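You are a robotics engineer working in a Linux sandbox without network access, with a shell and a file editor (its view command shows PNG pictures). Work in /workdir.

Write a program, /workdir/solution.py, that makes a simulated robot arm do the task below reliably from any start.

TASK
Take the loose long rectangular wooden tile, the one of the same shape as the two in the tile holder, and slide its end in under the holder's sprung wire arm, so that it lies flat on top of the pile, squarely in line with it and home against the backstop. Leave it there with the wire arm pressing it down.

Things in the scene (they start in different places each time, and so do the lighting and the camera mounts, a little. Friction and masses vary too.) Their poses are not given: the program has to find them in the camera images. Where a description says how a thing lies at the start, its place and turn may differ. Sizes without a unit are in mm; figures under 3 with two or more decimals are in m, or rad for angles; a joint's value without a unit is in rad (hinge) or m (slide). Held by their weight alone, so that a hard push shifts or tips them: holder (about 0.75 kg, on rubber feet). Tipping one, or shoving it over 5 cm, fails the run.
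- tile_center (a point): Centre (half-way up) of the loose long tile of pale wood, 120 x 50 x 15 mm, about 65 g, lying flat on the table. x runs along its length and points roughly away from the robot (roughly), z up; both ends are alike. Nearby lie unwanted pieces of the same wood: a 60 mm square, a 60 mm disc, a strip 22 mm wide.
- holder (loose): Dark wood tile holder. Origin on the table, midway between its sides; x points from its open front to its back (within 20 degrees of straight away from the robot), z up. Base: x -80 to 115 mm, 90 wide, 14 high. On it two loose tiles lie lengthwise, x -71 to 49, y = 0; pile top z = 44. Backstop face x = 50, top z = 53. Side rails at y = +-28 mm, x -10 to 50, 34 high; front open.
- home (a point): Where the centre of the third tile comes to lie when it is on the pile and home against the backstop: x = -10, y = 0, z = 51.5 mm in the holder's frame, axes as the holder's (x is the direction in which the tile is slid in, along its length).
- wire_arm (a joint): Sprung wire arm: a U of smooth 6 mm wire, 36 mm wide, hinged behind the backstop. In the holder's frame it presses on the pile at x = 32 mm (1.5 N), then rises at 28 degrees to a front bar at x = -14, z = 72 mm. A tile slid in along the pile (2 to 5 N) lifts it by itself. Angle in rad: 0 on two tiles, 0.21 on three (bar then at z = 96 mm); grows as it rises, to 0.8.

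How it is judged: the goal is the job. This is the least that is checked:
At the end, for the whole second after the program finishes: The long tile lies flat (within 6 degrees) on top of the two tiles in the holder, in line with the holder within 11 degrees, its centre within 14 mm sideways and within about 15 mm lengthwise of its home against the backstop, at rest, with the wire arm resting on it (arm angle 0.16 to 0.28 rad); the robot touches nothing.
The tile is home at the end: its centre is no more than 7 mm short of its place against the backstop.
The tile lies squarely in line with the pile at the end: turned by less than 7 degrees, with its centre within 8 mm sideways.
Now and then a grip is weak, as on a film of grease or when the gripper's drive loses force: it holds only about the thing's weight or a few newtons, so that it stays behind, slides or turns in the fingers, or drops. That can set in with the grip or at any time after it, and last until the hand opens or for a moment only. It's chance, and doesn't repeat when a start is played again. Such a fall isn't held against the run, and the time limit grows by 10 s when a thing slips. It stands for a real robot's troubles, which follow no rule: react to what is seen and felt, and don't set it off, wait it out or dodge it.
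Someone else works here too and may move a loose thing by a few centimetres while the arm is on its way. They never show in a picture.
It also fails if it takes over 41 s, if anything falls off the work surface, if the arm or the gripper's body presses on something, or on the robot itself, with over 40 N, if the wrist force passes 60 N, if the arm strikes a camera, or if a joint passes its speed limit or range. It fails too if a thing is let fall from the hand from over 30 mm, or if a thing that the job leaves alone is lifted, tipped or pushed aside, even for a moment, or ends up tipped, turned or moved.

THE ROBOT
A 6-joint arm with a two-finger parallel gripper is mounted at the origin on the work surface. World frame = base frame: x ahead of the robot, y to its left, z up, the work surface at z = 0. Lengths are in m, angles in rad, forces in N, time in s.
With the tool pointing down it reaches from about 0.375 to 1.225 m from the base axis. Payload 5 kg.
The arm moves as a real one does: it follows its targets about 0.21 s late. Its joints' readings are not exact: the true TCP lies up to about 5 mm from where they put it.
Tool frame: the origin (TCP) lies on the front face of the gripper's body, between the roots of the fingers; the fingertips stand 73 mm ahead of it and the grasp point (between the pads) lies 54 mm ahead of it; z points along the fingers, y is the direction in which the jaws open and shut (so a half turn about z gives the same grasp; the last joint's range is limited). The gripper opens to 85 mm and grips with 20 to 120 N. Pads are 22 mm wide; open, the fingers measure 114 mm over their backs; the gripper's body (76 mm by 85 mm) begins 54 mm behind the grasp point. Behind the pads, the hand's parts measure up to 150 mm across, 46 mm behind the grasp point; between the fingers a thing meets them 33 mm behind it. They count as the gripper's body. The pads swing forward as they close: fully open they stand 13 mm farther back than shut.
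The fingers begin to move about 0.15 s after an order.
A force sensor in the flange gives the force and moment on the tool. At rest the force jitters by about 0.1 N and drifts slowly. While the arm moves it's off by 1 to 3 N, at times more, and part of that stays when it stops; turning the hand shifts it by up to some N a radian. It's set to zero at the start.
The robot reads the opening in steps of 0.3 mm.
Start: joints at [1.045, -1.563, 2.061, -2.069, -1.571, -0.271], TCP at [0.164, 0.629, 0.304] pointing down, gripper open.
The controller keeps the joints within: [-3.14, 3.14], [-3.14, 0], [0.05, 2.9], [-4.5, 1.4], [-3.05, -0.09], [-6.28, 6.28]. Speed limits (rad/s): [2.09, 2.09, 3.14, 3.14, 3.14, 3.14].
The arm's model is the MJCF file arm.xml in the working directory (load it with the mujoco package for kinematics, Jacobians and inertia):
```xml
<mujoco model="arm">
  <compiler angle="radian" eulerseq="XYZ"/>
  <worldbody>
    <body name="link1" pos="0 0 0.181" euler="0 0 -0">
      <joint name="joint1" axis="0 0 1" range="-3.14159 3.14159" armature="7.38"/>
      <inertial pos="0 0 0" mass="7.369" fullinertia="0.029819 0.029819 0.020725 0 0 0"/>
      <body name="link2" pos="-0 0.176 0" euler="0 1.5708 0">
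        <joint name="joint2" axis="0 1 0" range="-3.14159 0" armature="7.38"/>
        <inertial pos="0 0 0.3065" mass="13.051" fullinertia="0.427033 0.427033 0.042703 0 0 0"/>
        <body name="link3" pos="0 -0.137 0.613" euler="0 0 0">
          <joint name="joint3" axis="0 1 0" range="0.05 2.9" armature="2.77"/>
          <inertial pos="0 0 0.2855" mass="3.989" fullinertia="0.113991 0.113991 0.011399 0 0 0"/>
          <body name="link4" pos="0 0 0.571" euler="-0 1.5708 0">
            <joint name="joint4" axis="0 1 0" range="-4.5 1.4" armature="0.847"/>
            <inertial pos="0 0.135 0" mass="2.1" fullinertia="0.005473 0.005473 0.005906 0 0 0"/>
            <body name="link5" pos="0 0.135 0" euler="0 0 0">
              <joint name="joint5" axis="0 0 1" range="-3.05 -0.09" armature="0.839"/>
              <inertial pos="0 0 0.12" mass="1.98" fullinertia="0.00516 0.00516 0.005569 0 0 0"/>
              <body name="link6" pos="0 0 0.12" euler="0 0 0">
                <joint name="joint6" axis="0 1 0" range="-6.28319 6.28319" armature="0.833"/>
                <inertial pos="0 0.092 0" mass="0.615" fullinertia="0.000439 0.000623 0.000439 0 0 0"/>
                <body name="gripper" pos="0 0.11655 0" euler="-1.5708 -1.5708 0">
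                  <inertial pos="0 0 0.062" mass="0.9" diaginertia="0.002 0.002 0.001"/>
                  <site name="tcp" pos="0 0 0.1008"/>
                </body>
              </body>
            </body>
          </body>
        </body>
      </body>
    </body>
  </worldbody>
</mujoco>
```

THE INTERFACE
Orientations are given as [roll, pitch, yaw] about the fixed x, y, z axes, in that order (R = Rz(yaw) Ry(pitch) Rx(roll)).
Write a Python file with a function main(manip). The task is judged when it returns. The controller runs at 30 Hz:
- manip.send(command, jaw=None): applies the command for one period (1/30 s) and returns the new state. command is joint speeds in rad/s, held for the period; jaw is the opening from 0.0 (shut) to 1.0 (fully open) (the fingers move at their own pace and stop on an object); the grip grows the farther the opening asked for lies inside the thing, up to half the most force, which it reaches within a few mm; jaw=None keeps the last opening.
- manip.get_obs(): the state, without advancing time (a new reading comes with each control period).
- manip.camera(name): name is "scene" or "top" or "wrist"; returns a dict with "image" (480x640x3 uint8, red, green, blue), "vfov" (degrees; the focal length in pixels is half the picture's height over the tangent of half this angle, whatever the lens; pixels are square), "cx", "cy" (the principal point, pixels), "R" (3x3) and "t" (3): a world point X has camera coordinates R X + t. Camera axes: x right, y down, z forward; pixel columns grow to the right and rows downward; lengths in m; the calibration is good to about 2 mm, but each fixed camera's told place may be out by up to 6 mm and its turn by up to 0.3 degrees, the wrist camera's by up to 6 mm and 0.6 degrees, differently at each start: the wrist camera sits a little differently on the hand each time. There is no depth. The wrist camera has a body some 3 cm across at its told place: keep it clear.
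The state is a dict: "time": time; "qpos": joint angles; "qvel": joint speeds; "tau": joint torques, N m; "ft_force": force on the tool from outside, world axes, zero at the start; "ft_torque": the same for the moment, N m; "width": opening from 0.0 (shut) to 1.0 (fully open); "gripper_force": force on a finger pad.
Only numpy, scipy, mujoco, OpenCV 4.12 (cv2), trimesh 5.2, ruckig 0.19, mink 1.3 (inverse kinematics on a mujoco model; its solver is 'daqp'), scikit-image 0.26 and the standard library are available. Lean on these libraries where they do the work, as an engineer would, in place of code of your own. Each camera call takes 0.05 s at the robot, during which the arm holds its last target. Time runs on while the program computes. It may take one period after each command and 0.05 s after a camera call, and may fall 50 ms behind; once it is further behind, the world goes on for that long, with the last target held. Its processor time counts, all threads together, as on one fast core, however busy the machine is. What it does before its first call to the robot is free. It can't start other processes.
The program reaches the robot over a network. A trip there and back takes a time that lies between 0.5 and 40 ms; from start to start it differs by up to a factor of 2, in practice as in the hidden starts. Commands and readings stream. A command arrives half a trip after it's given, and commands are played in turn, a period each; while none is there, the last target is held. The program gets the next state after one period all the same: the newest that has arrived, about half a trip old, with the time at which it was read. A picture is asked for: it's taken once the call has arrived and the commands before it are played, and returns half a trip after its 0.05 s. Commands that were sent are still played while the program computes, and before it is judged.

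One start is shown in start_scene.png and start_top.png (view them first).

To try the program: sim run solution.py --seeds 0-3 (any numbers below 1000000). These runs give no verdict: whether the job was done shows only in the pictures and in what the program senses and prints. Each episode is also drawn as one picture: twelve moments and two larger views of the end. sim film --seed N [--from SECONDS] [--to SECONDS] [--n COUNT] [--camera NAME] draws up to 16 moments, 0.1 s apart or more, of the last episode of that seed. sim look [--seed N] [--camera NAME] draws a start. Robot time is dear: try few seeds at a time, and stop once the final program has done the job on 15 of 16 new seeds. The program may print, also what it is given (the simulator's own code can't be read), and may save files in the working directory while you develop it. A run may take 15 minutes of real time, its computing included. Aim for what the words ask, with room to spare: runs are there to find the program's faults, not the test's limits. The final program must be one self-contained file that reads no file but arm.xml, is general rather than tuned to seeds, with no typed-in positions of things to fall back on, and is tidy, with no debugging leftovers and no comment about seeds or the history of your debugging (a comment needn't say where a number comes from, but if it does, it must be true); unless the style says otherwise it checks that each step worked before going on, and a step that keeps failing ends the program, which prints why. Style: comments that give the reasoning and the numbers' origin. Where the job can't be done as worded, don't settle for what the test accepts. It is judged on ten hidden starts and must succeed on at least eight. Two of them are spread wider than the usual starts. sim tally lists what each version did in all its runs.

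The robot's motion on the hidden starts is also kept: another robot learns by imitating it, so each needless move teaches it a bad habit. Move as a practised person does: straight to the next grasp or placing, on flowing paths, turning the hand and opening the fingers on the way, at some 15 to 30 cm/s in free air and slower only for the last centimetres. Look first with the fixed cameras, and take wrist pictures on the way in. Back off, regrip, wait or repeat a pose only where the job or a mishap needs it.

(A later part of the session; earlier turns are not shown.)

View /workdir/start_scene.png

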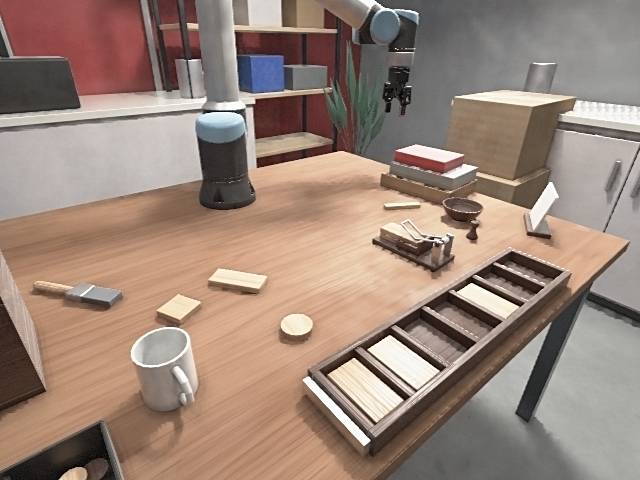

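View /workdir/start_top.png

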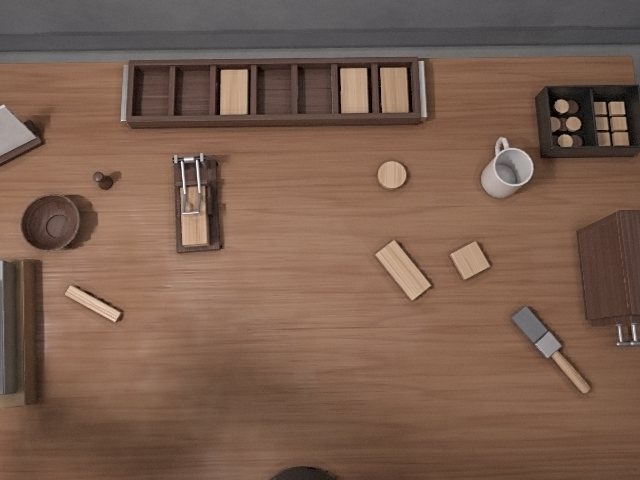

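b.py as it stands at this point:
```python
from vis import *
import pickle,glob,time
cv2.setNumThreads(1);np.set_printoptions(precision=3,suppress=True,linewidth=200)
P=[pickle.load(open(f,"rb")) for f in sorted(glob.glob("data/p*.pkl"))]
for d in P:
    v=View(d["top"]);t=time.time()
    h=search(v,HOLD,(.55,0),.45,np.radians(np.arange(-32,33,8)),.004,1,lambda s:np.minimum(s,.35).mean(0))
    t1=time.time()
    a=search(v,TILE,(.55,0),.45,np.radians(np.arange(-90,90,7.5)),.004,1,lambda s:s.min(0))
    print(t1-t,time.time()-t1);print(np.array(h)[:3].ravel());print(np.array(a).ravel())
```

```bash
cd /workdir; cat > part1.py <<'E'
"""Slide the loose long tile in under the holder's wire arm, on top of the pile.

Plan: find tile and holder in the top picture, refine each with the wrist camera on
the way in, pinch the tile across its width near its rear end, lay its nose on the
pile, slide it home, let go and look at the result while rising.

The arm is very stiff (a fingertip meeting the table at 12 mm/s gave 55 N), so force
cannot guard rigid contacts. The pictures keep the fingers clear, and force is used
only for the two soft contacts: nose on pile, and tile on backstop.

Frames: "hand" is the tool frame turned half round about x, so that it is upright
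when the fingers point down; its +x side carries the wrist camera and the tile's
nose. Poses are 4x4 matrices, lengths in m. Everything is located in the frame of
the joint readings, so that their error cancels between looking and reaching.
"""
import itertools

import cv2
import mujoco
import numpy as np
from scipy.spatial.transform import Rotation

cv2.setNumThreads(1)
DT = 1 / 30
DEG = np.pi / 180

# Sizes from the task description. Boxes are (low corner, high corner).
TILE = np.array([[-0.060, -0.025, -0.0075], [0.060, 0.025, 0.0075]])
BASE = np.array([[-0.080, -0.045, 0.0], [0.115, 0.045, 0.014]])
PILE = np.array([[-0.071, -0.025, 0.014], [0.049, 0.025, 0.044]])
HOME = np.array([-0.010, 0.0, 0.0515])
HALF_LENGTH, HALF_WIDTH, HALF_THICK = TILE[1]
JAW_SPAN = 0.085


class Failure(Exception):
    """A step kept failing; the message says why."""


def pose(position=(0, 0, 0), yaw=0.0, pitch=0.0, roll=0.0):
    T = np.eye(4)
    T[:3, :3] = Rotation.from_euler("xyz", [roll, pitch, yaw]).as_matrix()
    T[:3, 3] = position
    return T


def coords(T):
    """Pose -> [x, y, z, yaw, pitch, roll]; positive pitch is nose down."""
    return np.r_[T[:3, 3], Rotation.from_matrix(T[:3, :3]).as_euler("xyz")[::-1]]


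def from_coords(c):
    return pose(c[:3], *c[3:])


def between(A, B):
    """Pose B as seen from frame A."""
    return np.linalg.solve(A, B)


def corners(box):
    return np.array(list(itertools.product(*box.T)))


def grid(*axes):
    return np.stack(np.meshgrid(*axes, indexing="ij"), -1).reshape(-1, len(axes))


# ---------------------------------------------------------------- pictures

# Two mixes of log R, G, B, each scaled so that a good edge is a step of about 1.
# PALE is mostly log(G*G/(R*B)): the tiles are yellower than the table, in shadow and
# glare alike. LIGHT adds brightness to saturation: both are low on holder and fingers.
PALE, LIGHT = 0, 1
MIX = np.array([[-1.0, 2.05, -1.0], [1.5, 0.0, -0.8]]) / [[0.05], [0.4]]
LOG = np.log(np.arange(256, dtype=np.float32) + 8)


class View:
    """One calibrated picture. Pixels that are blanked out hold NaN."""

    def __init__(self, shot, shift=(0, 0, 0)):
        f = 240 / np.tan(shot["vfov"] * DEG / 2)
        K = np.array([[f, 0, shot["cx"]], [0, f, shot["cy"]], [0, 0, 1]])
        t = shot["t"] - shot["R"] @ shift
        self.focal, self.eye = f, -shot["R"].T @ t
        self.P = K @ np.c_[shot["R"], t]
        logs = cv2.LUT(shot["image"], LOG)
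        self.planes = cv2.GaussianBlur(cv2.transform(logs, MIX), (5, 5), 0.9)

    def project(self, T, points):
        M = self.P @ T
        u = points @ M[:, :3].T + M[:, 3]
        return u[..., :2] / np.maximum(u[..., 2:], 0.01)

    def hull(self, T, box):
        return cv2.convexHull(self.project(T, corners(box)).astype(np.float32))

    def blank(self, T, box):
        """Ignore the part of the picture that a box at pose T covers."""
        cv2.fillConvexPoly(self.planes, np.int32(self.hull(T, box).round()), (np.nan,) * 2)

    def sample(self, pixels, plane):
        """Values at pixels[rows, columns, 2], read from plane[column]."""
        both = cv2.remap(self.planes, pixels.astype(np.float32), None, cv2.INTER_LINEAR,
                         borderValue=(np.nan,) * 2)
        return np.where(plane == PALE, both[..., PALE], both[..., LIGHT])


def edge(a, b, uphill, plane, step=0.005):
    """Points along an edge, a row each: place, tangent, way to the higher side, plane."""
    a, b = np.asarray(a, float), np.asarray(b, float)
    length = np.linalg.norm(b - a)
    n = max(1, round(length / step))
    places = a + (b - a) * ((np.arange(n) + 0.5) / n)[:, None]
    return np.c_[places, np.tile(np.r_[(b - a) / length, uphill, plane], (n, 1))]


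def outline(box, T, eye, plane):
    """A box's silhouette: the edges between a face seen from the eye and one unseen."""
    eye = T[:3, :3].T @ (eye - T[:3, 3])
    seen = np.array([eye < box[0], eye > box[1]])
    rows = []
    for k, si, sj in itertools.product(range(3), (0, 1), (0, 1)):
        i, j = (k + 1) % 3, (k + 2) % 3
        if seen[si, i] != seen[sj, j]:
            ends, out = box.copy(), np.zeros(3)
            ends[:, i], ends[:, j] = box[si, i], box[sj, j]
            out[i], out[j] = 2 * si - 1, 2 * sj - 1
            rows.append(edge(*ends, -out if plane == PALE else out, plane))
    return np.vstack(rows)


def tile_edges(view, T):
    return outline(TILE, T, view.eye, PALE)


def holder_edges(view, T):
    base = outline(BASE, T, view.eye, LIGHT)
    hull = view.hull(T, PILE + [[-0.002], [0.002]])
    base = base[[cv2.pointPolygonTest(hull, tuple(u), False) < 0
                 for u in view.project(T, base[:, :3])]]
    pile = outline(PILE, T, view.eye, PALE)
    # Behind x = -18 mm wire and rails break up the pile's outline.
    return np.vstack([base, pile[pile[:, 0] < -0.018]])


def find_edges(view, T, edges, reach):
    """For each edge point, the best step in the picture within `reach` m across it.

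    Returns its pixel, the edge's normal and the step's height (NaN where hidden).
    """
    u = view.project(T, edges[:, :3])
    along = view.project(T, edges[:, :3] + 1e-3 * edges[:, 3:6]) - u
    along /= np.linalg.norm(along, axis=1, keepdims=True) + 1e-9
    normal = along[:, ::-1] * [1, -1]
    uphill = view.project(T, edges[:, :3] + 1e-3 * edges[:, 6:9]) - u
    normal *= np.sign((normal * uphill).sum(1, keepdims=True))
    n = max(3, round(reach * view.focal / np.linalg.norm(view.eye - T[:3, 3])))
    across = u + np.arange(-n - 2, n + 3)[:, None, None] * normal
    profile = sum(view.sample(across + s * along, edges[:, 9]) for s in (-2, 0, 2)) / 3
    steps = (profile[4:] + profile[3:-1] - profile[1:-3] - profile[:-4]) / 1.4
    hidden = np.isnan(steps[n - 1:n + 2]).any(0)
    steps = np.nan_to_num(steps)
    nearness = 1 - 0.4 * np.linspace(-1, 1, 2 * n + 1)[:, None] ** 2
    best = np.clip(np.argmax(steps * nearness, 0), 1, 2 * n - 1)
    lo, mid, hi = (steps[best + d, np.arange(len(u))] for d in (-1, 0, 1))
    offset = best - n + np.clip((hi - lo) / np.maximum(4 * mid - 2 * lo - 2 * hi, 1e-6), -1, 1)
    return u + offset[:, None] * normal, normal, np.where(hidden, np.nan, mid)


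def fit(view, model, start, slack, prior=None, reach=0.008):
    """Pull a model's edges onto the picture's by robust Gauss-Newton.

    `slack` is how far each of the six coordinates may plausibly lie from `prior`.
    Returns the pose, the share of the visible edge points that found an edge, and
    their number.
    """
    c = coords(start)
    c0 = c.copy() if prior is None else coords(prior)
    stiffness = np.diag(1 / np.square(slack))
    edges = model(view, start)
    for r in (reach, reach / 2, reach / 4):
        target, normal, height = find_edges(view, from_coords(c), edges, r)
        visible = ~np.isnan(height)
        trust = np.clip(np.nan_to_num(height) / 0.4 - 0.3, 0, 1)

        def miss(c):
            return ((view.project(from_coords(c), edges[:, :3]) - target) * normal).sum(1)

        e = miss(c)
        J = np.stack([(miss(c + d) - e) / 1e-4 for d in 1e-4 * np.eye(6)], 1)
        move = np.zeros(6)
        for scale in np.geomspace(max(1.0, np.abs(e).mean()), 0.8, 5):
            # Neighbouring points err together, so each counts as 2 px of noise.
            w = trust / (1 + ((e + J @ move) / scale) ** 2) / 4
            move = -np.linalg.solve(J.T * w @ J + stiffness, J.T * w @ e + stiffness @ (c - c0))
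        c += move
    good = (np.abs(e + J @ move) < 1.5) & (trust > 0.4)
    return from_coords(c), good.sum() / max(1, visible.sum()), good.sum()


def probes(*sides, inner, outer):
    """Point pairs astride edges, for a coarse search: higher side, lower side, plane, side."""
    rows = np.vstack(sides)
    side = np.repeat(np.arange(len(sides)), [len(s) for s in sides])
    high, low = np.where(rows[:, 9:] == PALE, [inner, outer], [outer, inner]).T[..., None]
    return rows[:, :3] + high * rows[:, 6:9], rows[:, :3] - low * rows[:, 6:9], rows[:, 9], side


def sides(x0, x1, y, z, plane, step):
    """The front end, left side and right side of a level rectangle, then its back end."""
    s = 1 if plane == PALE else -1
    return [edge((x0, -y, z), (x0, y, z), (s, 0, 0), plane, 0.6 * step),
            edge((x0, y, z), (x1, y, z), (0, -s, 0), plane, step),
            edge((x0, -y, z), (x1, -y, z), (0, s, 0), plane, step),
            edge((x1, -y, z), (x1, y, z), (-s, 0, 0), plane, 0.6 * step)]


TILE_PROBES = probes(*sides(-HALF_LENGTH, HALF_LENGTH, HALF_WIDTH, 0, PALE, 0.02),
                     inner=0.003, outer=0.008)
HOLDER_PROBES = probes(*sides(-0.080, 0.100, 0.045, 0.012, LIGHT, 0.02)[:3],
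                       *sides(-0.071, -0.015, 0.025, 0.040, PALE, 0.02)[:3],
                       inner=0.004, outer=0.007)


def search(view, pairs, places, turns, count=1):
    """The best few poses, 3 cm or more apart, out of all places times all turns."""
    high, low, plane, side = pairs
    points, planes = np.vstack([high, low]), np.r_[plane, plane]
    share = np.float32(side[:, None] == np.unique(side)) / np.bincount(side)
    origin = np.float32(places @ view.P[:, :3].T + view.P[:, 3])[:, None]
    scores = []
    for turn in turns:
        u = origin + np.float32(points @ (view.P[:, :3] @ turn[:3, :3]).T)
        values = view.sample(u[..., :2] / u[..., 2:], planes)
        step = np.nan_to_num(values[:, :len(high)] - values[:, len(high):])
        # Every side has to show: the weakest counts as much as the mean. The soft cap
        # keeps one strong edge from outvoting the rest.
        by_side = np.tanh(step) @ share
        scores.append(by_side.mean(1) + by_side.min(1))
    best_turn, scores = np.argmax(scores, 0), np.max(scores, 0)
    found = []
    while len(found) < count and scores.max() > -np.inf:
        i = np.argmax(scores)
        found.append(pose(places[i]) @ turns[best_turn[i]])
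        scores[np.linalg.norm(places - places[i], axis=1) < 0.03] = -np.inf
    return found


def around(T, radius, step=0.005):
    span = np.arange(-radius, radius + step / 2, step)
    return T[:3, 3] + grid(span, span, [0])


def yaws(middle, spread, step):
    return [pose(yaw=middle + a * DEG) for a in np.arange(-spread, spread + 1, step)]


# Slack of a thing lying on the table. A fixed camera cannot tell its height. For the
# wrist camera the table may seem some mm off and a little tilted (readings, mount).
FIXED_SLACK = [1, 1, 1e-4, 1, 1e-4, 1e-4]
WRIST_SLACK = [1, 1, 0.004, 1, 0.7 * DEG, 0.5 * DEG]


def pale_places(view, z):
    """Places within reach, at height z, that look paler than the table."""
    places = grid(np.arange(0.2, 1.0, 0.005), np.arange(-0.65, 0.65, 0.005), [z])
    places = places[np.hypot(*places[:, :2].T) > 0.3]
    values = view.sample(view.project(np.eye(4), places).reshape(-1, 1, 2)[:len(places) // 2 * 2]
                         .reshape(-1, 2, 2), PALE).ravel()
    return places[:len(values)], values


def survey(view, pairs, z, turns, count, offset=0.0):
    """Coarse search of the whole work area, at the places that look like pale wood."""
    xs, ys = np.arange(0.2, 0.95, 0.005), np.arange(-0.6, 0.6, 0.005)
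    places = grid(xs, ys, [z]).reshape(len(xs), len(ys), 3)
    paleness = view.sample(view.project(np.eye(4), places), PALE)
    pale = np.uint8(paleness > np.nanmedian(paleness) + 0.35)
    places = places[cv2.erode(pale, np.ones((3, 3))) > 0]
    if len(places) == 0:
        return []
    return search(view, pairs, places, turns, count)


def survey_holder(view):
    # The search runs about a point on the pile's bare end, which is sure to be pale.
    anchor = np.array([-0.045, 0, 0.044])
    high, low, plane, side = HOLDER_PROBES
    found = survey(view, (high - anchor, low - anchor, plane, side), anchor[2], yaws(0, 40, 5), 3)
    fits = [fit(view, holder_edges, T @ pose(-anchor), FIXED_SLACK) for T in found]
    return max(fits, key=lambda f: f[1], default=(None, 0, 0))


def on_bare_table(view, T):
    """False for the tiles in the tray and the holder, which have dark wood all round."""
    ring = probes(*sides(-HALF_LENGTH, HALF_LENGTH, HALF_WIDTH, 0, PALE, 0.02), inner=0, outer=0.013)[1]
    near = view.sample(view.project(T, ring)[None], LIGHT)
    return np.nanmedian(near) > np.nanmedian(view.planes[::8, ::8, LIGHT]) - 0.6


def survey_tile(view):
    found = survey(view, TILE_PROBES, HALF_THICK, yaws(0, 87, 6), 8)
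    fits = [fit(view, tile_edges, T, FIXED_SLACK) for T in found if on_bare_table(view, T)]
    return max(fits, key=lambda f: f[1], default=(None, 0, 0))


# The open pads' outline in the hand frame: tip, rear edge and the tip's front corner.
PAD_Y, PAD_TIP = 0.0435, -0.060
PADS = [e for s in (1, -1) for e in (
    edge((0.008, s * PAD_Y, PAD_TIP), (-0.008, s * PAD_Y, PAD_TIP), (0, -s, -1), LIGHT, 0.002),
    edge((-0.011, s * PAD_Y, PAD_TIP + 0.004), (-0.011, s * PAD_Y, PAD_TIP + 0.018), (-1, -s, 0), LIGHT, 0.002),
    edge((0.011, s * (PAD_Y + 0.001), PAD_TIP), (0.011, s * (PAD_Y + 0.005), PAD_TIP), (1, 0, -1), LIGHT, 0.001))]


def mount_error(view, hand):
    """How far the wrist camera sits from its told place, in the hand frame, from the
    open fingers in its picture. Zero if they cannot be made out."""
    span = np.arange(-0.009, 0.0091, 0.001)
    places = hand[:3, 3] + grid(span, span, span[::3])
    pairs = probes(*PADS, inner=0.001, outer=0.001)
    start = search(view, pairs, places, [pose(-hand[:3, 3]) @ hand])[0]
    seen, share, _ = fit(view, lambda *_: np.vstack(PADS), start,
                         [0.01, 0.01, 0.01, 0.4 * DEG, 1e-4, 1e-4], hand, reach=0.002)
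    return -between(hand, seen)[:3, 3], share
E
cat > dbg.py <<'E'
import cv2,numpy as np
def draw(S,c,v,items,k=1):
    im=cv2.resize(c["image"][:,:,::-1],None,fx=k,fy=k)
    for T,model,col in items:
        if T is None:continue
        for u in v.project(T,model(v,T)[:,:3]):
            if abs(u).max()<2000:cv2.circle(im,tuple(np.int32((u+.5)*k*16-8)),12,col,-1,cv2.LINE_AA,4)
    return im
def sheet(ims,n,f):
    ims=list(ims)
    while len(ims)%n:ims.append(ims[0]*0)
    cv2.imwrite(f,np.vstack([np.hstack(ims[i:i+n]) for i in range(0,len(ims),n)]))
import mujoco
M=mujoco.MjModel.from_xml_path("arm.xml");D=mujoco.MjData(M)
def fk(q):
    D.qpos[:]=q;mujoco.mj_kinematics(M,D)
    T=np.eye(4);T[:3,:3]=D.site_xmat[0].reshape(3,3);T[:3,3]=D.site_xpos[0];return T@np.diag([1.,-1,-1,1])
np.set_printoptions(precision=1,suppress=True,linewidth=200,floatmode="fixed")
U=np.array([1e3]*3+[57.3]*3)
E
cat > b.py <<'E'
import part1 as S,pickle,glob,time
from part1 import *
from dbg import *
P=[pickle.load(open(f,"rb")) for f in sorted(glob.glob("data/p*.pkl"))]
ims=[];E=[]
for d in P:
    t=time.time();v=View(d["top"]);t0=time.time();h=survey_holder(v);t1=time.time();a=survey_tile(v);t2=time.time()
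    w=View(d["wrist"]);H=fk(d["obs"]["qpos"]);e,s=mount_error(w,H);E.append(e)
    print("%.3f %.3f %.3f %.3f"%(t0-t,t1-t0,t2-t1,time.time()-t2),coords(h[0])*U,"%.2f"%h[1],coords(a[0])*U,"%.2f"%a[1],e*1e3,s)
    print("    ",[(round(fit(v,tile_edges,T,FIXED_SLACK)[1],2),int(on_bare_table(v,T))) for T in survey(v, TILE_PROBES, HALF_THICK, yaws(0, 87, 6), 8)])
    ims.append(draw(S,d["top"],v,[(h[0],holder_edges,(0,255,0)),(a[0],tile_edges,(255,0,0))],2)[240:720,200:1050])
print(np.mean(E,0)*1e3,np.std(E,0)*1e3)
sheet(ims,2,"m.png")
L,I,h,a=pickle.load(open("data/r448.pkl","rb"))
def cam(c):
    T=np.eye(4);T[:3,:3]=c["R"].T;T[:3,3]=-c["R"].T@c["t"];return T
H=fk(I[1][3]["qpos"]);mount=between(H,cam(I[1][2]))
for i in(1,2,3,4,5):
    H=cam(I[i][2])@np.linalg.inv(mount);print(mount_error(View(I[i][2]),H)[0]*1e3)
e=mount_error(View(I[1][2]),fk(I[1][3]["qpos"]))[0]
v=View(I[0][2]);T=survey_tile(v)[0];Ho=survey_holder(v)[0];print(coords(T)*U,coords(Ho)*U)
ims=[]
for i in [5,6,7,8,9,10,11,12,13,14,15,16,17,18,21,22,23,24,25,26,27]:
    c=I[i][2];H=cam(c)@np.linalg.inv(mount);t=time.time();v=View(c,H[:3,:3]@e);it=[]
    if i<12:
        s=search(v,TILE_PROBES,around(T,.04),yaws(coords(T)[3],20,5))[0];T,sh,n=fit(v,tile_edges,s,WRIST_SLACK,pose((0,0,.0075),coords(s)[3]))
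        G=between(H,T);print(i,coords(T)*U,coords(G)*U,"%.2f"%sh,n,time.time()-t);Tt=T
    else:
        Tt,sh,n=fit(v,tile_edges,H@G,[.01,.01,.01,.1,.1,.01],reach=.004);print(i,"held",coords(between(H,Tt))*U,"%.2f"%sh,n)
    if i>=15:
        v.blank(Tt,TILE+[[-.001],[.001]])
        Hn,sh,n=fit(v,holder_edges,Ho,WRIST_SLACK,pose((*Ho[:2,3],0),coords(Ho)[3]));print("      holder",coords(Hn)*U,"%.2f"%sh,n,coords(between(Hn,Tt))*U);it=[(Hn,holder_edges,(0,255,0))]
        if n>15:Ho=Hn
    if i in(5,8,15,16,17,22,23,24,26):ims.append(draw(S,c,v,it+[(Tt,tile_edges,(255,0,0))]))
sheet(ims,3,"m2.png")
E
python b.py
```

View /workdir/m.png

View /workdir/m2.png

```text
0.042 0.398 0.278 0.031 [542.9 312.1  -0.0  17.5   0.0  -0.0] 0.95 [ 385.1 -236.2    7.5    1.3    0.0    0.0] 1.00 [ 4.8 -4.5 -0.0] 0.6578947368421053
     [(np.float64(1.0), 1), (np.float64(0.69), 0), (np.float64(0.34), 0), (np.float64(0.43), 0), (np.float64(0.41), 0), (np.float64(0.22), 1), (np.float64(0.64), 0), (np.float64(0.53), 0)]
0.020 0.375 0.303 0.028 [563.8  86.0   0.0   2.7  -0.0  -0.0] 0.72 [ 553.9 -229.6    7.5   40.5    0.0   -0.0] 1.00 [ 1.9 -0.3 -1.8] 0.631578947368421
     [(np.float64(0.59), 0), (np.float64(0.49), 0), (np.float64(0.66), 0), (np.float64(0.93), 0), (np.float64(1.0), 1), (np.float64(0.41), 0), (np.float64(0.39), 1), (np.float64(0.55), 1)]
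0.012 0.205 0.214 0.035 [540.9  11.0   0.0 -16.6   0.0  -0.0] 0.85 [ 542.3 -353.9    7.5    9.4    0.0    0.0] 1.00 [6.5 0.5 1.8] 0.7105263157894737
     [(np.float64(0.69), 0), (np.float64(0.57), 0), (np.float64(0.54), 0), (np.float64(1.0), 1), (np.float64(0.65), 0), (np.float64(0.46), 0), (np.float64(0.64), 0), (np.float64(0.32), 1)]
0.018 0.351 0.309 0.040 [530.6  62.9   0.0 -19.9   0.0  -0.0] 0.85 [ 586.2 -149.9    7.5  -27.4    0.0    0.0] 1.00 [ 4.2  1.3 -1.0] 0.7368421052631579
     [(np.float64(0.96), 0), (np.float64(1.0), 1), (np.float64(0.45), 0), (np.float64(0.43), 0), (np.float64(0.53), 0), (np.float64(0.26), 1), (np.float64(0.54), 0), (np.float64(0.53), 0)]
0.013 0.338 0.351 0.039 [645.7 138.4   0.0  -9.5   0.0  -0.0] 0.90 [ 586.1 -165.1    7.5   29.0    0.0    0.0] 1.00 [-1.7  0.8  4.2] 0.6052631578947368
     [(np.float64(0.86), 1), (np.float64(0.42), 0), (np.float64(1.0), 1), (np.float64(0.43), 0), (np.float64(0.46), 0), (np.float64(0.58), 1), (np.float64(0.31), 1), (np.float64(0.38), 0)]
0.023 0.224 0.210 0.032 [609.4  94.2   0.0  -5.0   0.0  -0.0] 0.91 [ 553.6 -197.0    7.5    2.4    0.0   -0.0] 0.99 [ 1.1  1.3 -3.1] 0.7894736842105263
     [(np.float64(0.46), 0), (np.float64(0.99), 1), (np.float64(0.38), 0), (np.float64(0.38), 0), (np.float64(0.74), 0), (np.float64(0.18), 0), (np.float64(0.26), 0), (np.float64(0.37), 1)]
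0.032 0.435 0.348 0.036 [622.4 108.9   0.0 -17.1  -0.0  -0.0] 0.91 [ 450.0 -381.6    7.5  -30.6    0.0    0.0] 0.96 [ 0.2 -0.6  5.7] 0.7894736842105263
     [(np.float64(0.8), 0), (np.float64(0.96), 1), (np.float64(0.46), 0), (np.float64(0.41), 0), (np.float64(0.3), 0), (np.float64(0.35), 1), (np.float64(0.5), 0), (np.float64(0.39), 1)]
0.006 0.236 0.198 0.023 [595.2 241.7   0.0 -11.6  -0.0   0.0] 0.86 [485.8 -78.7   7.5  -7.3   0.0   0.0] 1.00 [ 1.1 -2.2 -0.5] 0.7894736842105263
     [(np.float64(0.95), 0), (np.float64(0.54), 0), (np.float64(0.49), 0), (np.float64(0.51), 0), (np.float64(1.0), 1), (np.float64(0.27), 1), (np.float64(0.38), 0), (np.float64(0.36), 0)]
0.020 0.233 0.194 0.022 [562.4 223.5   0.0  11.5   0.0   0.0] 0.87 [ 420.1 -148.5    7.5    4.7    0.0    0.0] 0.97 [ 3.5 -2.5 -0.3] 0.7105263157894737
     [(np.float64(0.91), 0), (np.float64(0.51), 0), (np.float64(0.53), 0), (np.float64(0.97), 1), (np.float64(0.62), 0), (np.float64(0.46), 0), (np.float64(0.24), 0), (np.float64(0.36), 0)]
0.010 0.212 0.201 0.022 [583.1 129.2   0.0  10.7  -0.0  -0.0] 0.86 [ 566.3 -248.7    7.5   21.4    0.0   -0.0] 1.00 [ 2.2  1.7 -0.4] 0.5789473684210527
     [(np.float64(1.0), 0), (np.float64(0.51), 0), (np.float64(0.53), 0), (np.float64(0.55), 0), (np.float64(1.0), 1), (np.float64(0.34), 1), (np.float64(0.49), 0), (np.float64(0.5), 1)]
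[ 2.4 -0.5  0.5] [2.3 1.9 2.5]
[ 0.4 -0.5  5.7]
[ 0.6 -0.6  5.5]
[ 0.4 -0.5  5.2]
[ 0.3 -0.5  5.5]
[ 0.4 -0.5  5.5]
[ 450.0 -381.6    7.5  -30.6    0.0    0.0] [622.4 108.9   0.0 -17.1  -0.0  -0.0]
5 [ 459.3 -386.1    7.0  -29.3    0.0   -0.0] [  59.8  -86.7 -237.7   -6.6    0.0   -0.0] 0.68 50 0.021756649017333984
6 [ 459.3 -384.1    8.7  -29.2    0.0    0.0] [  45.4    2.9 -228.0    0.8    0.0    0.0] 1.00 68 0.0203704833984375
7 [ 459.5 -384.1    8.2  -29.2    0.0    0.0] [  45.1    3.4 -184.6    0.8    0.0    0.0] 1.00 68 0.021495819091796875
8 [ 460.0 -384.5    7.7  -29.2    0.2   -0.0] [  46.3    3.0 -109.9    0.8    0.2   -0.0] 1.00 68 0.02038860321044922
9 [ 460.1 -384.6    7.7  -29.2    0.2   -0.1] [ 46.4   3.0 -77.6   0.8   0.2  -0.1] 0.99 67 0.021304845809936523
10 [ 460.1 -384.6    7.7  -29.2    0.2   -0.0] [ 46.4   3.0 -59.1   0.8   0.3  -0.0] 0.97 66 0.024519681930541992
11 [ 459.8 -386.5    7.7  -27.9    0.2   -0.0] [ 46.8   1.4 -67.3   2.1   0.2  -0.0] 0.94 64 0.021023035049438477
12 held [ 46.8   1.5 -67.5   1.9   0.6  -0.1] 0.90 61
13 held [ 46.8   1.8 -68.2   2.0   1.3  -0.0] 0.79 54
14 held [ 46.6   1.8 -68.3   1.9   1.2  -0.0] 0.76 52
15 held [ 46.6   1.9 -68.7   2.1   1.7  -0.1] 0.71 48
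      holder [630.2 115.2   0.3 -16.4   0.0  -0.0] 0.83 25 [ -65.8 -204.5   95.7   -3.5    1.7   -0.1]
16 held [ 46.5   1.8 -68.8   2.0   1.7  -0.1] 0.72 49
      holder [631.4 113.4  -0.1 -16.0  -0.0  -0.2] 0.97 28 [-97.6 -21.8  96.0   0.6   1.7   0.1]
17 held [ 46.0   1.4 -68.1   2.0  -0.4  -0.1] 0.76 52
      holder [631.2 113.7  -0.3 -15.9  -0.0  -0.0] 0.86 25 [-100.6   -6.5   69.9    0.9   -0.3   -0.1]
18 held [ 46.0   1.5 -67.3   2.0  -1.3  -0.1] 0.74 50
      holder [631.4 113.6  -0.2 -16.0  -0.1   0.0] 0.85 23 [-100.6   -6.4   52.2    1.0   -1.2   -0.1]
21 held [ 45.7   1.6 -67.2   2.1  -1.8  -0.1] 0.78 53
      holder [631.3 113.3  -0.3 -16.2   0.0  -0.0] 0.88 28 [-90.3  -6.7  54.1   1.4  -1.9  -0.1]
22 held [ 44.5   1.6 -67.4   2.0  -3.5  -0.0] 0.78 53
      holder [631.4 113.1  -1.0 -16.2   0.0  -0.0] 0.82 32 [-70.1  -6.6  54.7   1.2  -3.5  -0.0]
23 held [ 45.9   1.6 -66.0   2.3  -2.6  -0.1] 0.66 45
      holder [633.8 111.9  -1.3 -16.1   0.2  -0.0] 0.83 44 [-31.7  -6.8  56.0   1.3  -2.7  -0.1]
24 held [ 46.1   1.7 -65.9   2.2  -2.5  -0.0] 0.75 51
      holder [640.7 109.0  -1.3 -15.3   0.2  -0.0] 0.69 43 [-11.3  -6.1  56.4   0.5  -2.7  -0.0]
25 held [ 45.7   2.0 -71.8   2.2   0.3  -0.0] 0.72 49
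      holder [640.9 109.0  -0.8 -15.3   0.3  -0.0] 0.74 46 [-12.4  -5.9  58.8   0.5   0.0  -0.0]
26 held [ 47.8   3.4 -76.6   1.9   4.9  -0.0] 0.44 30
      holder [641.0 108.9  -1.0 -15.1   0.0  -0.0] 0.88 42 [-9.9 -4.5 81.7  0.0  4.9 -0.0]
27 held [ 46.6   2.2 -67.3   1.8   0.0  -0.0] 0.21 14
      holder [641.1 110.0   0.0 -16.0  -0.0   0.0] 1.00 2 [-10.6  -6.8 145.2   0.8  -0.0  -0.0]
```

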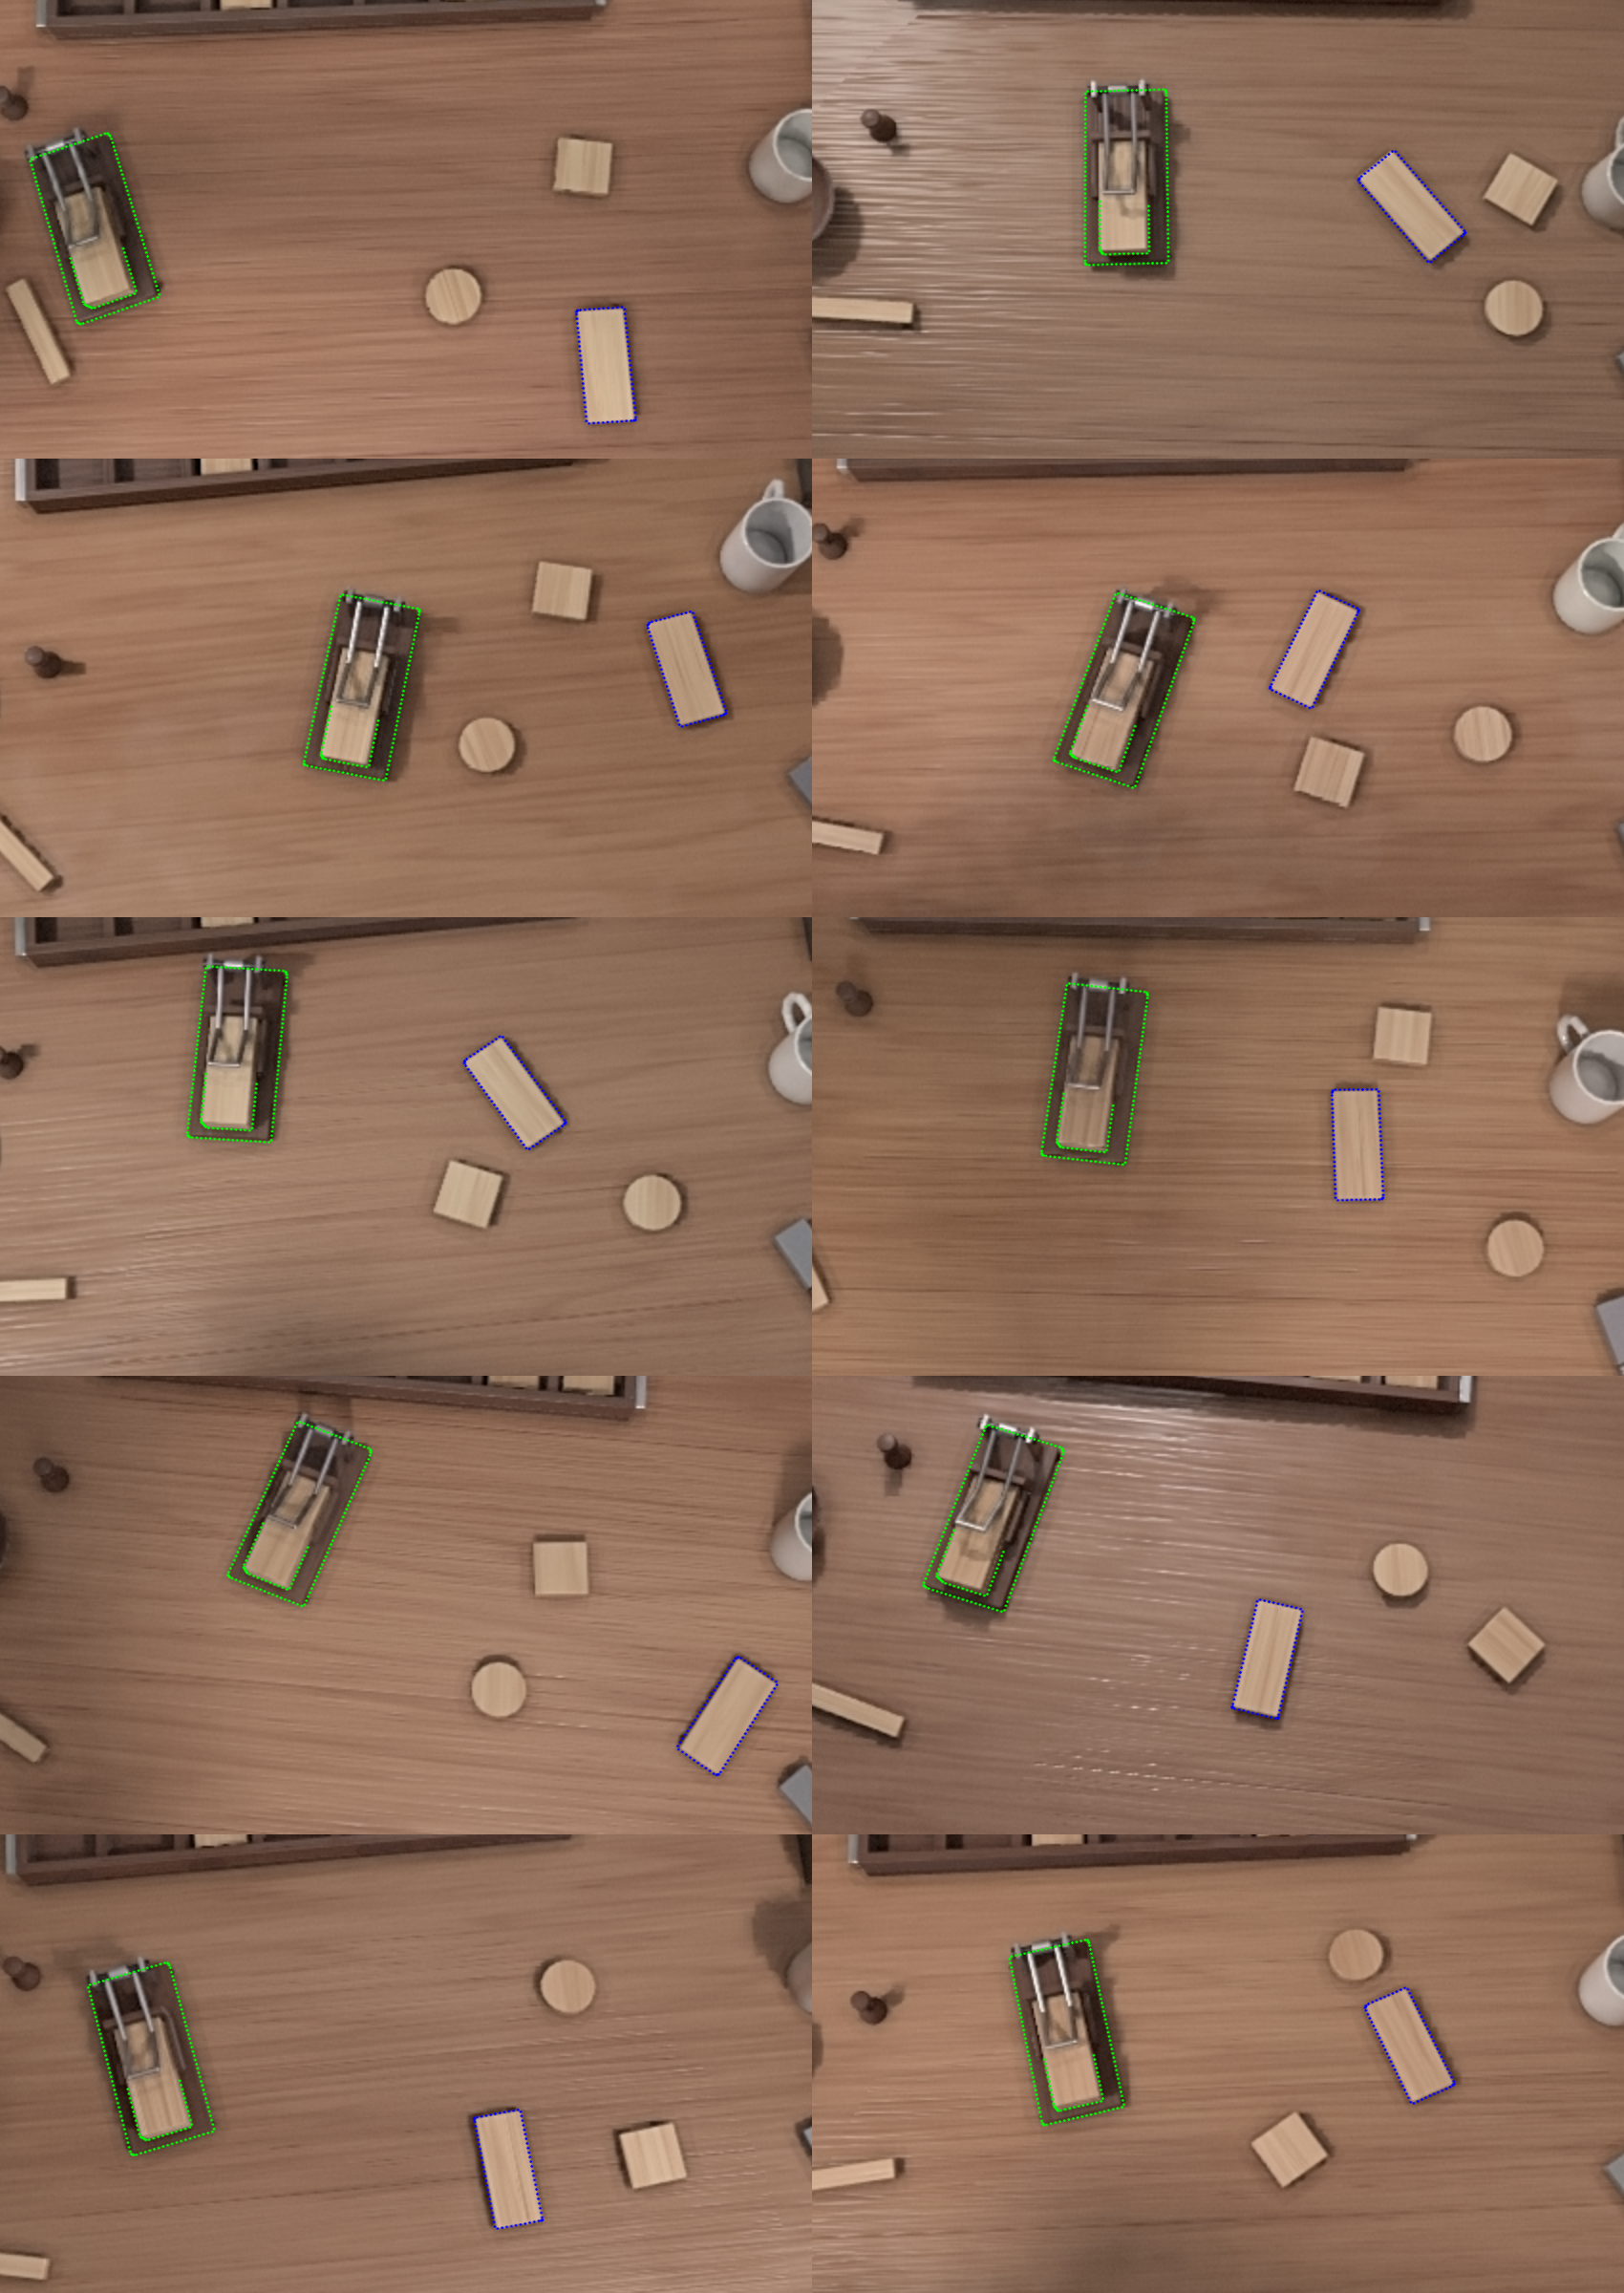

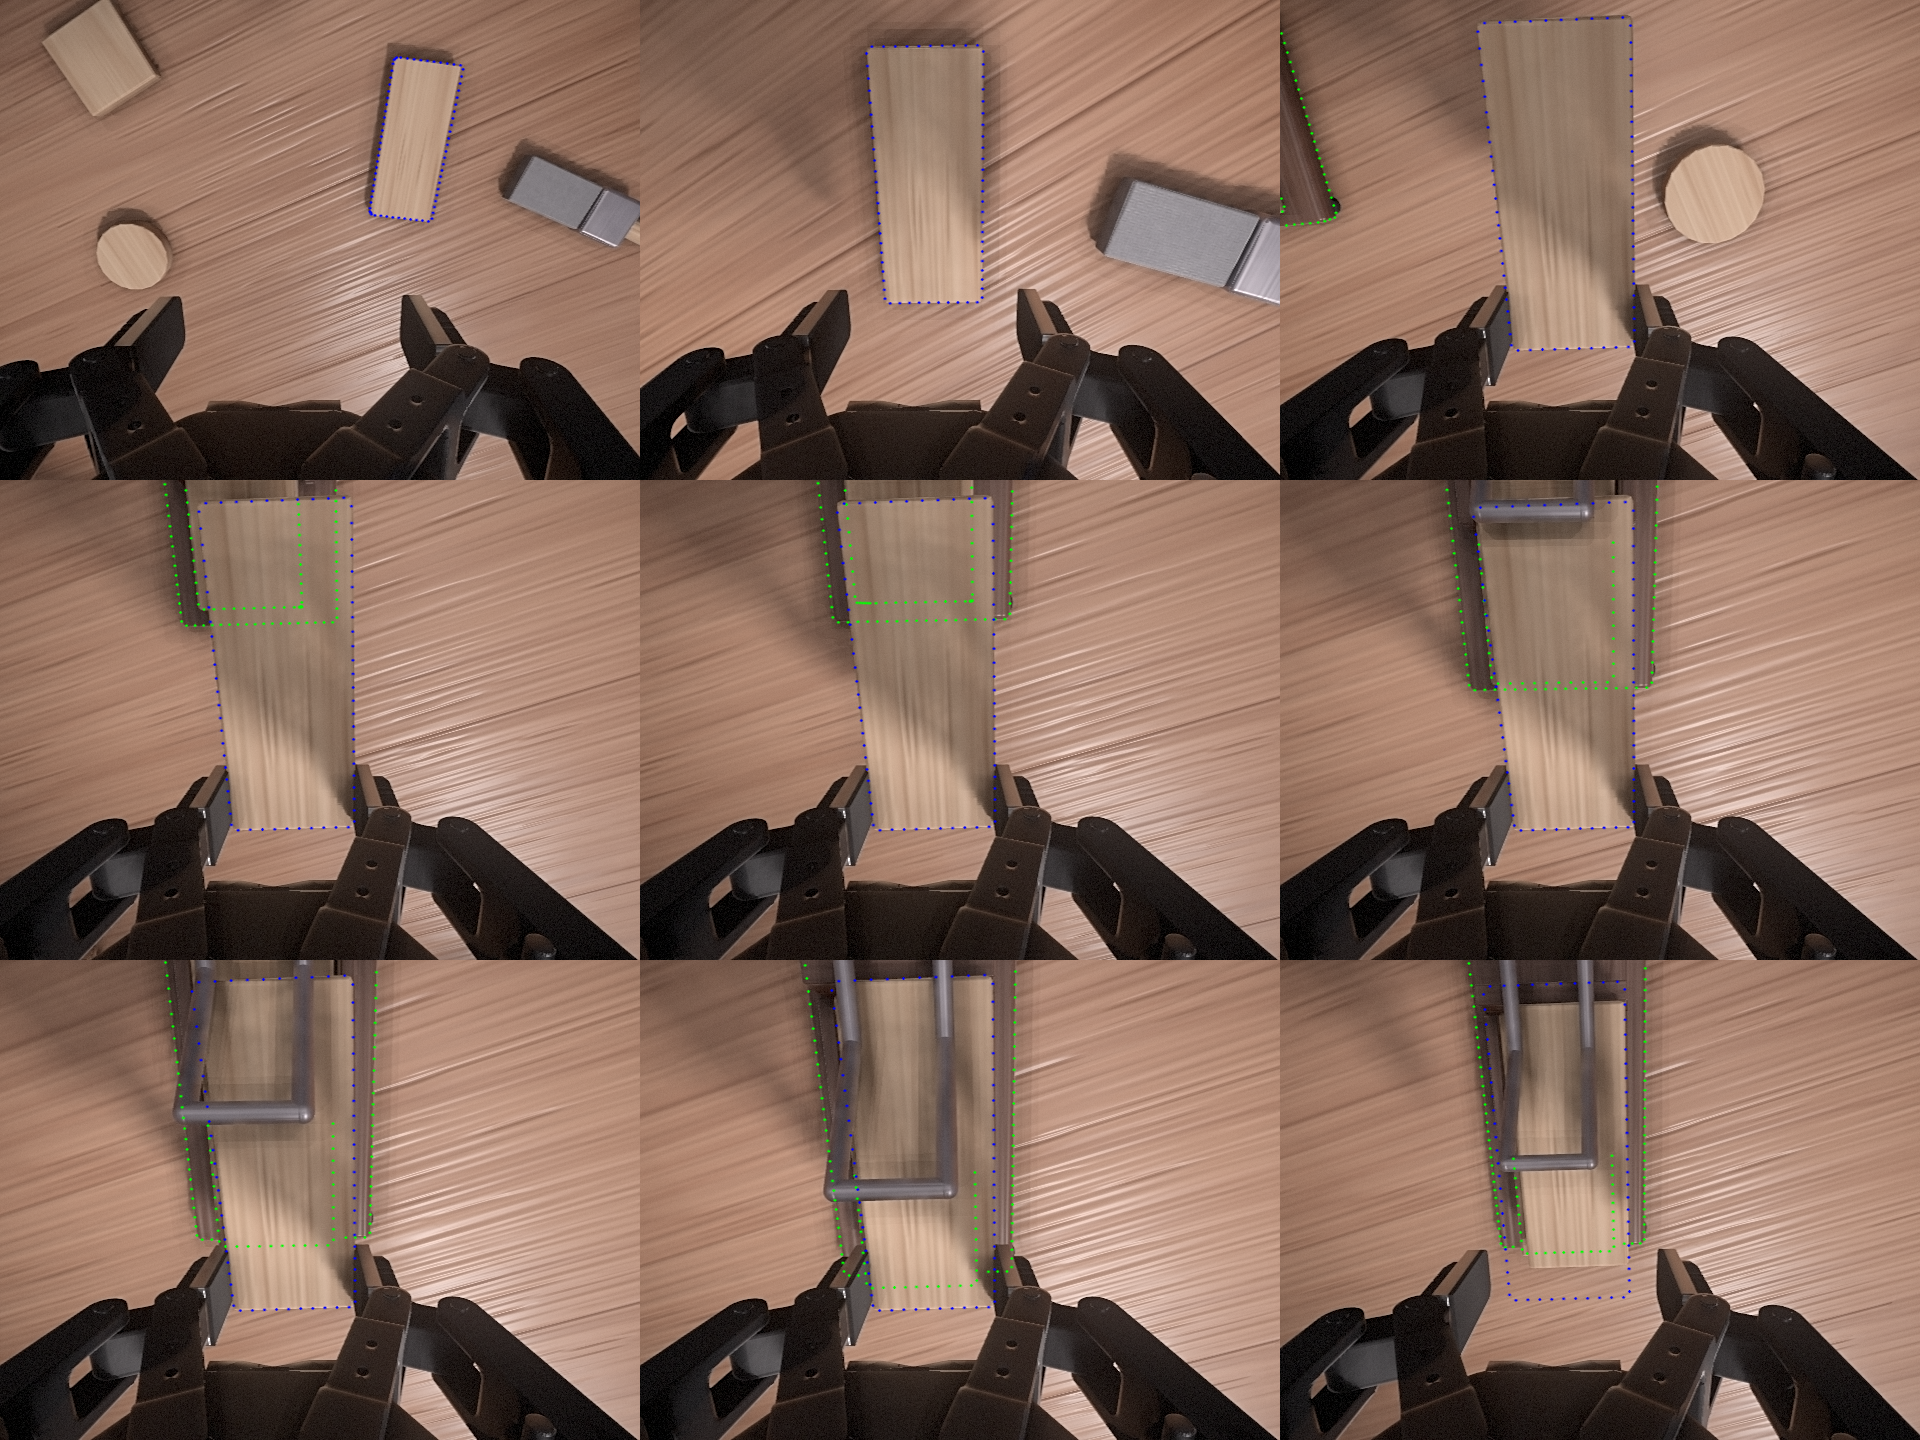

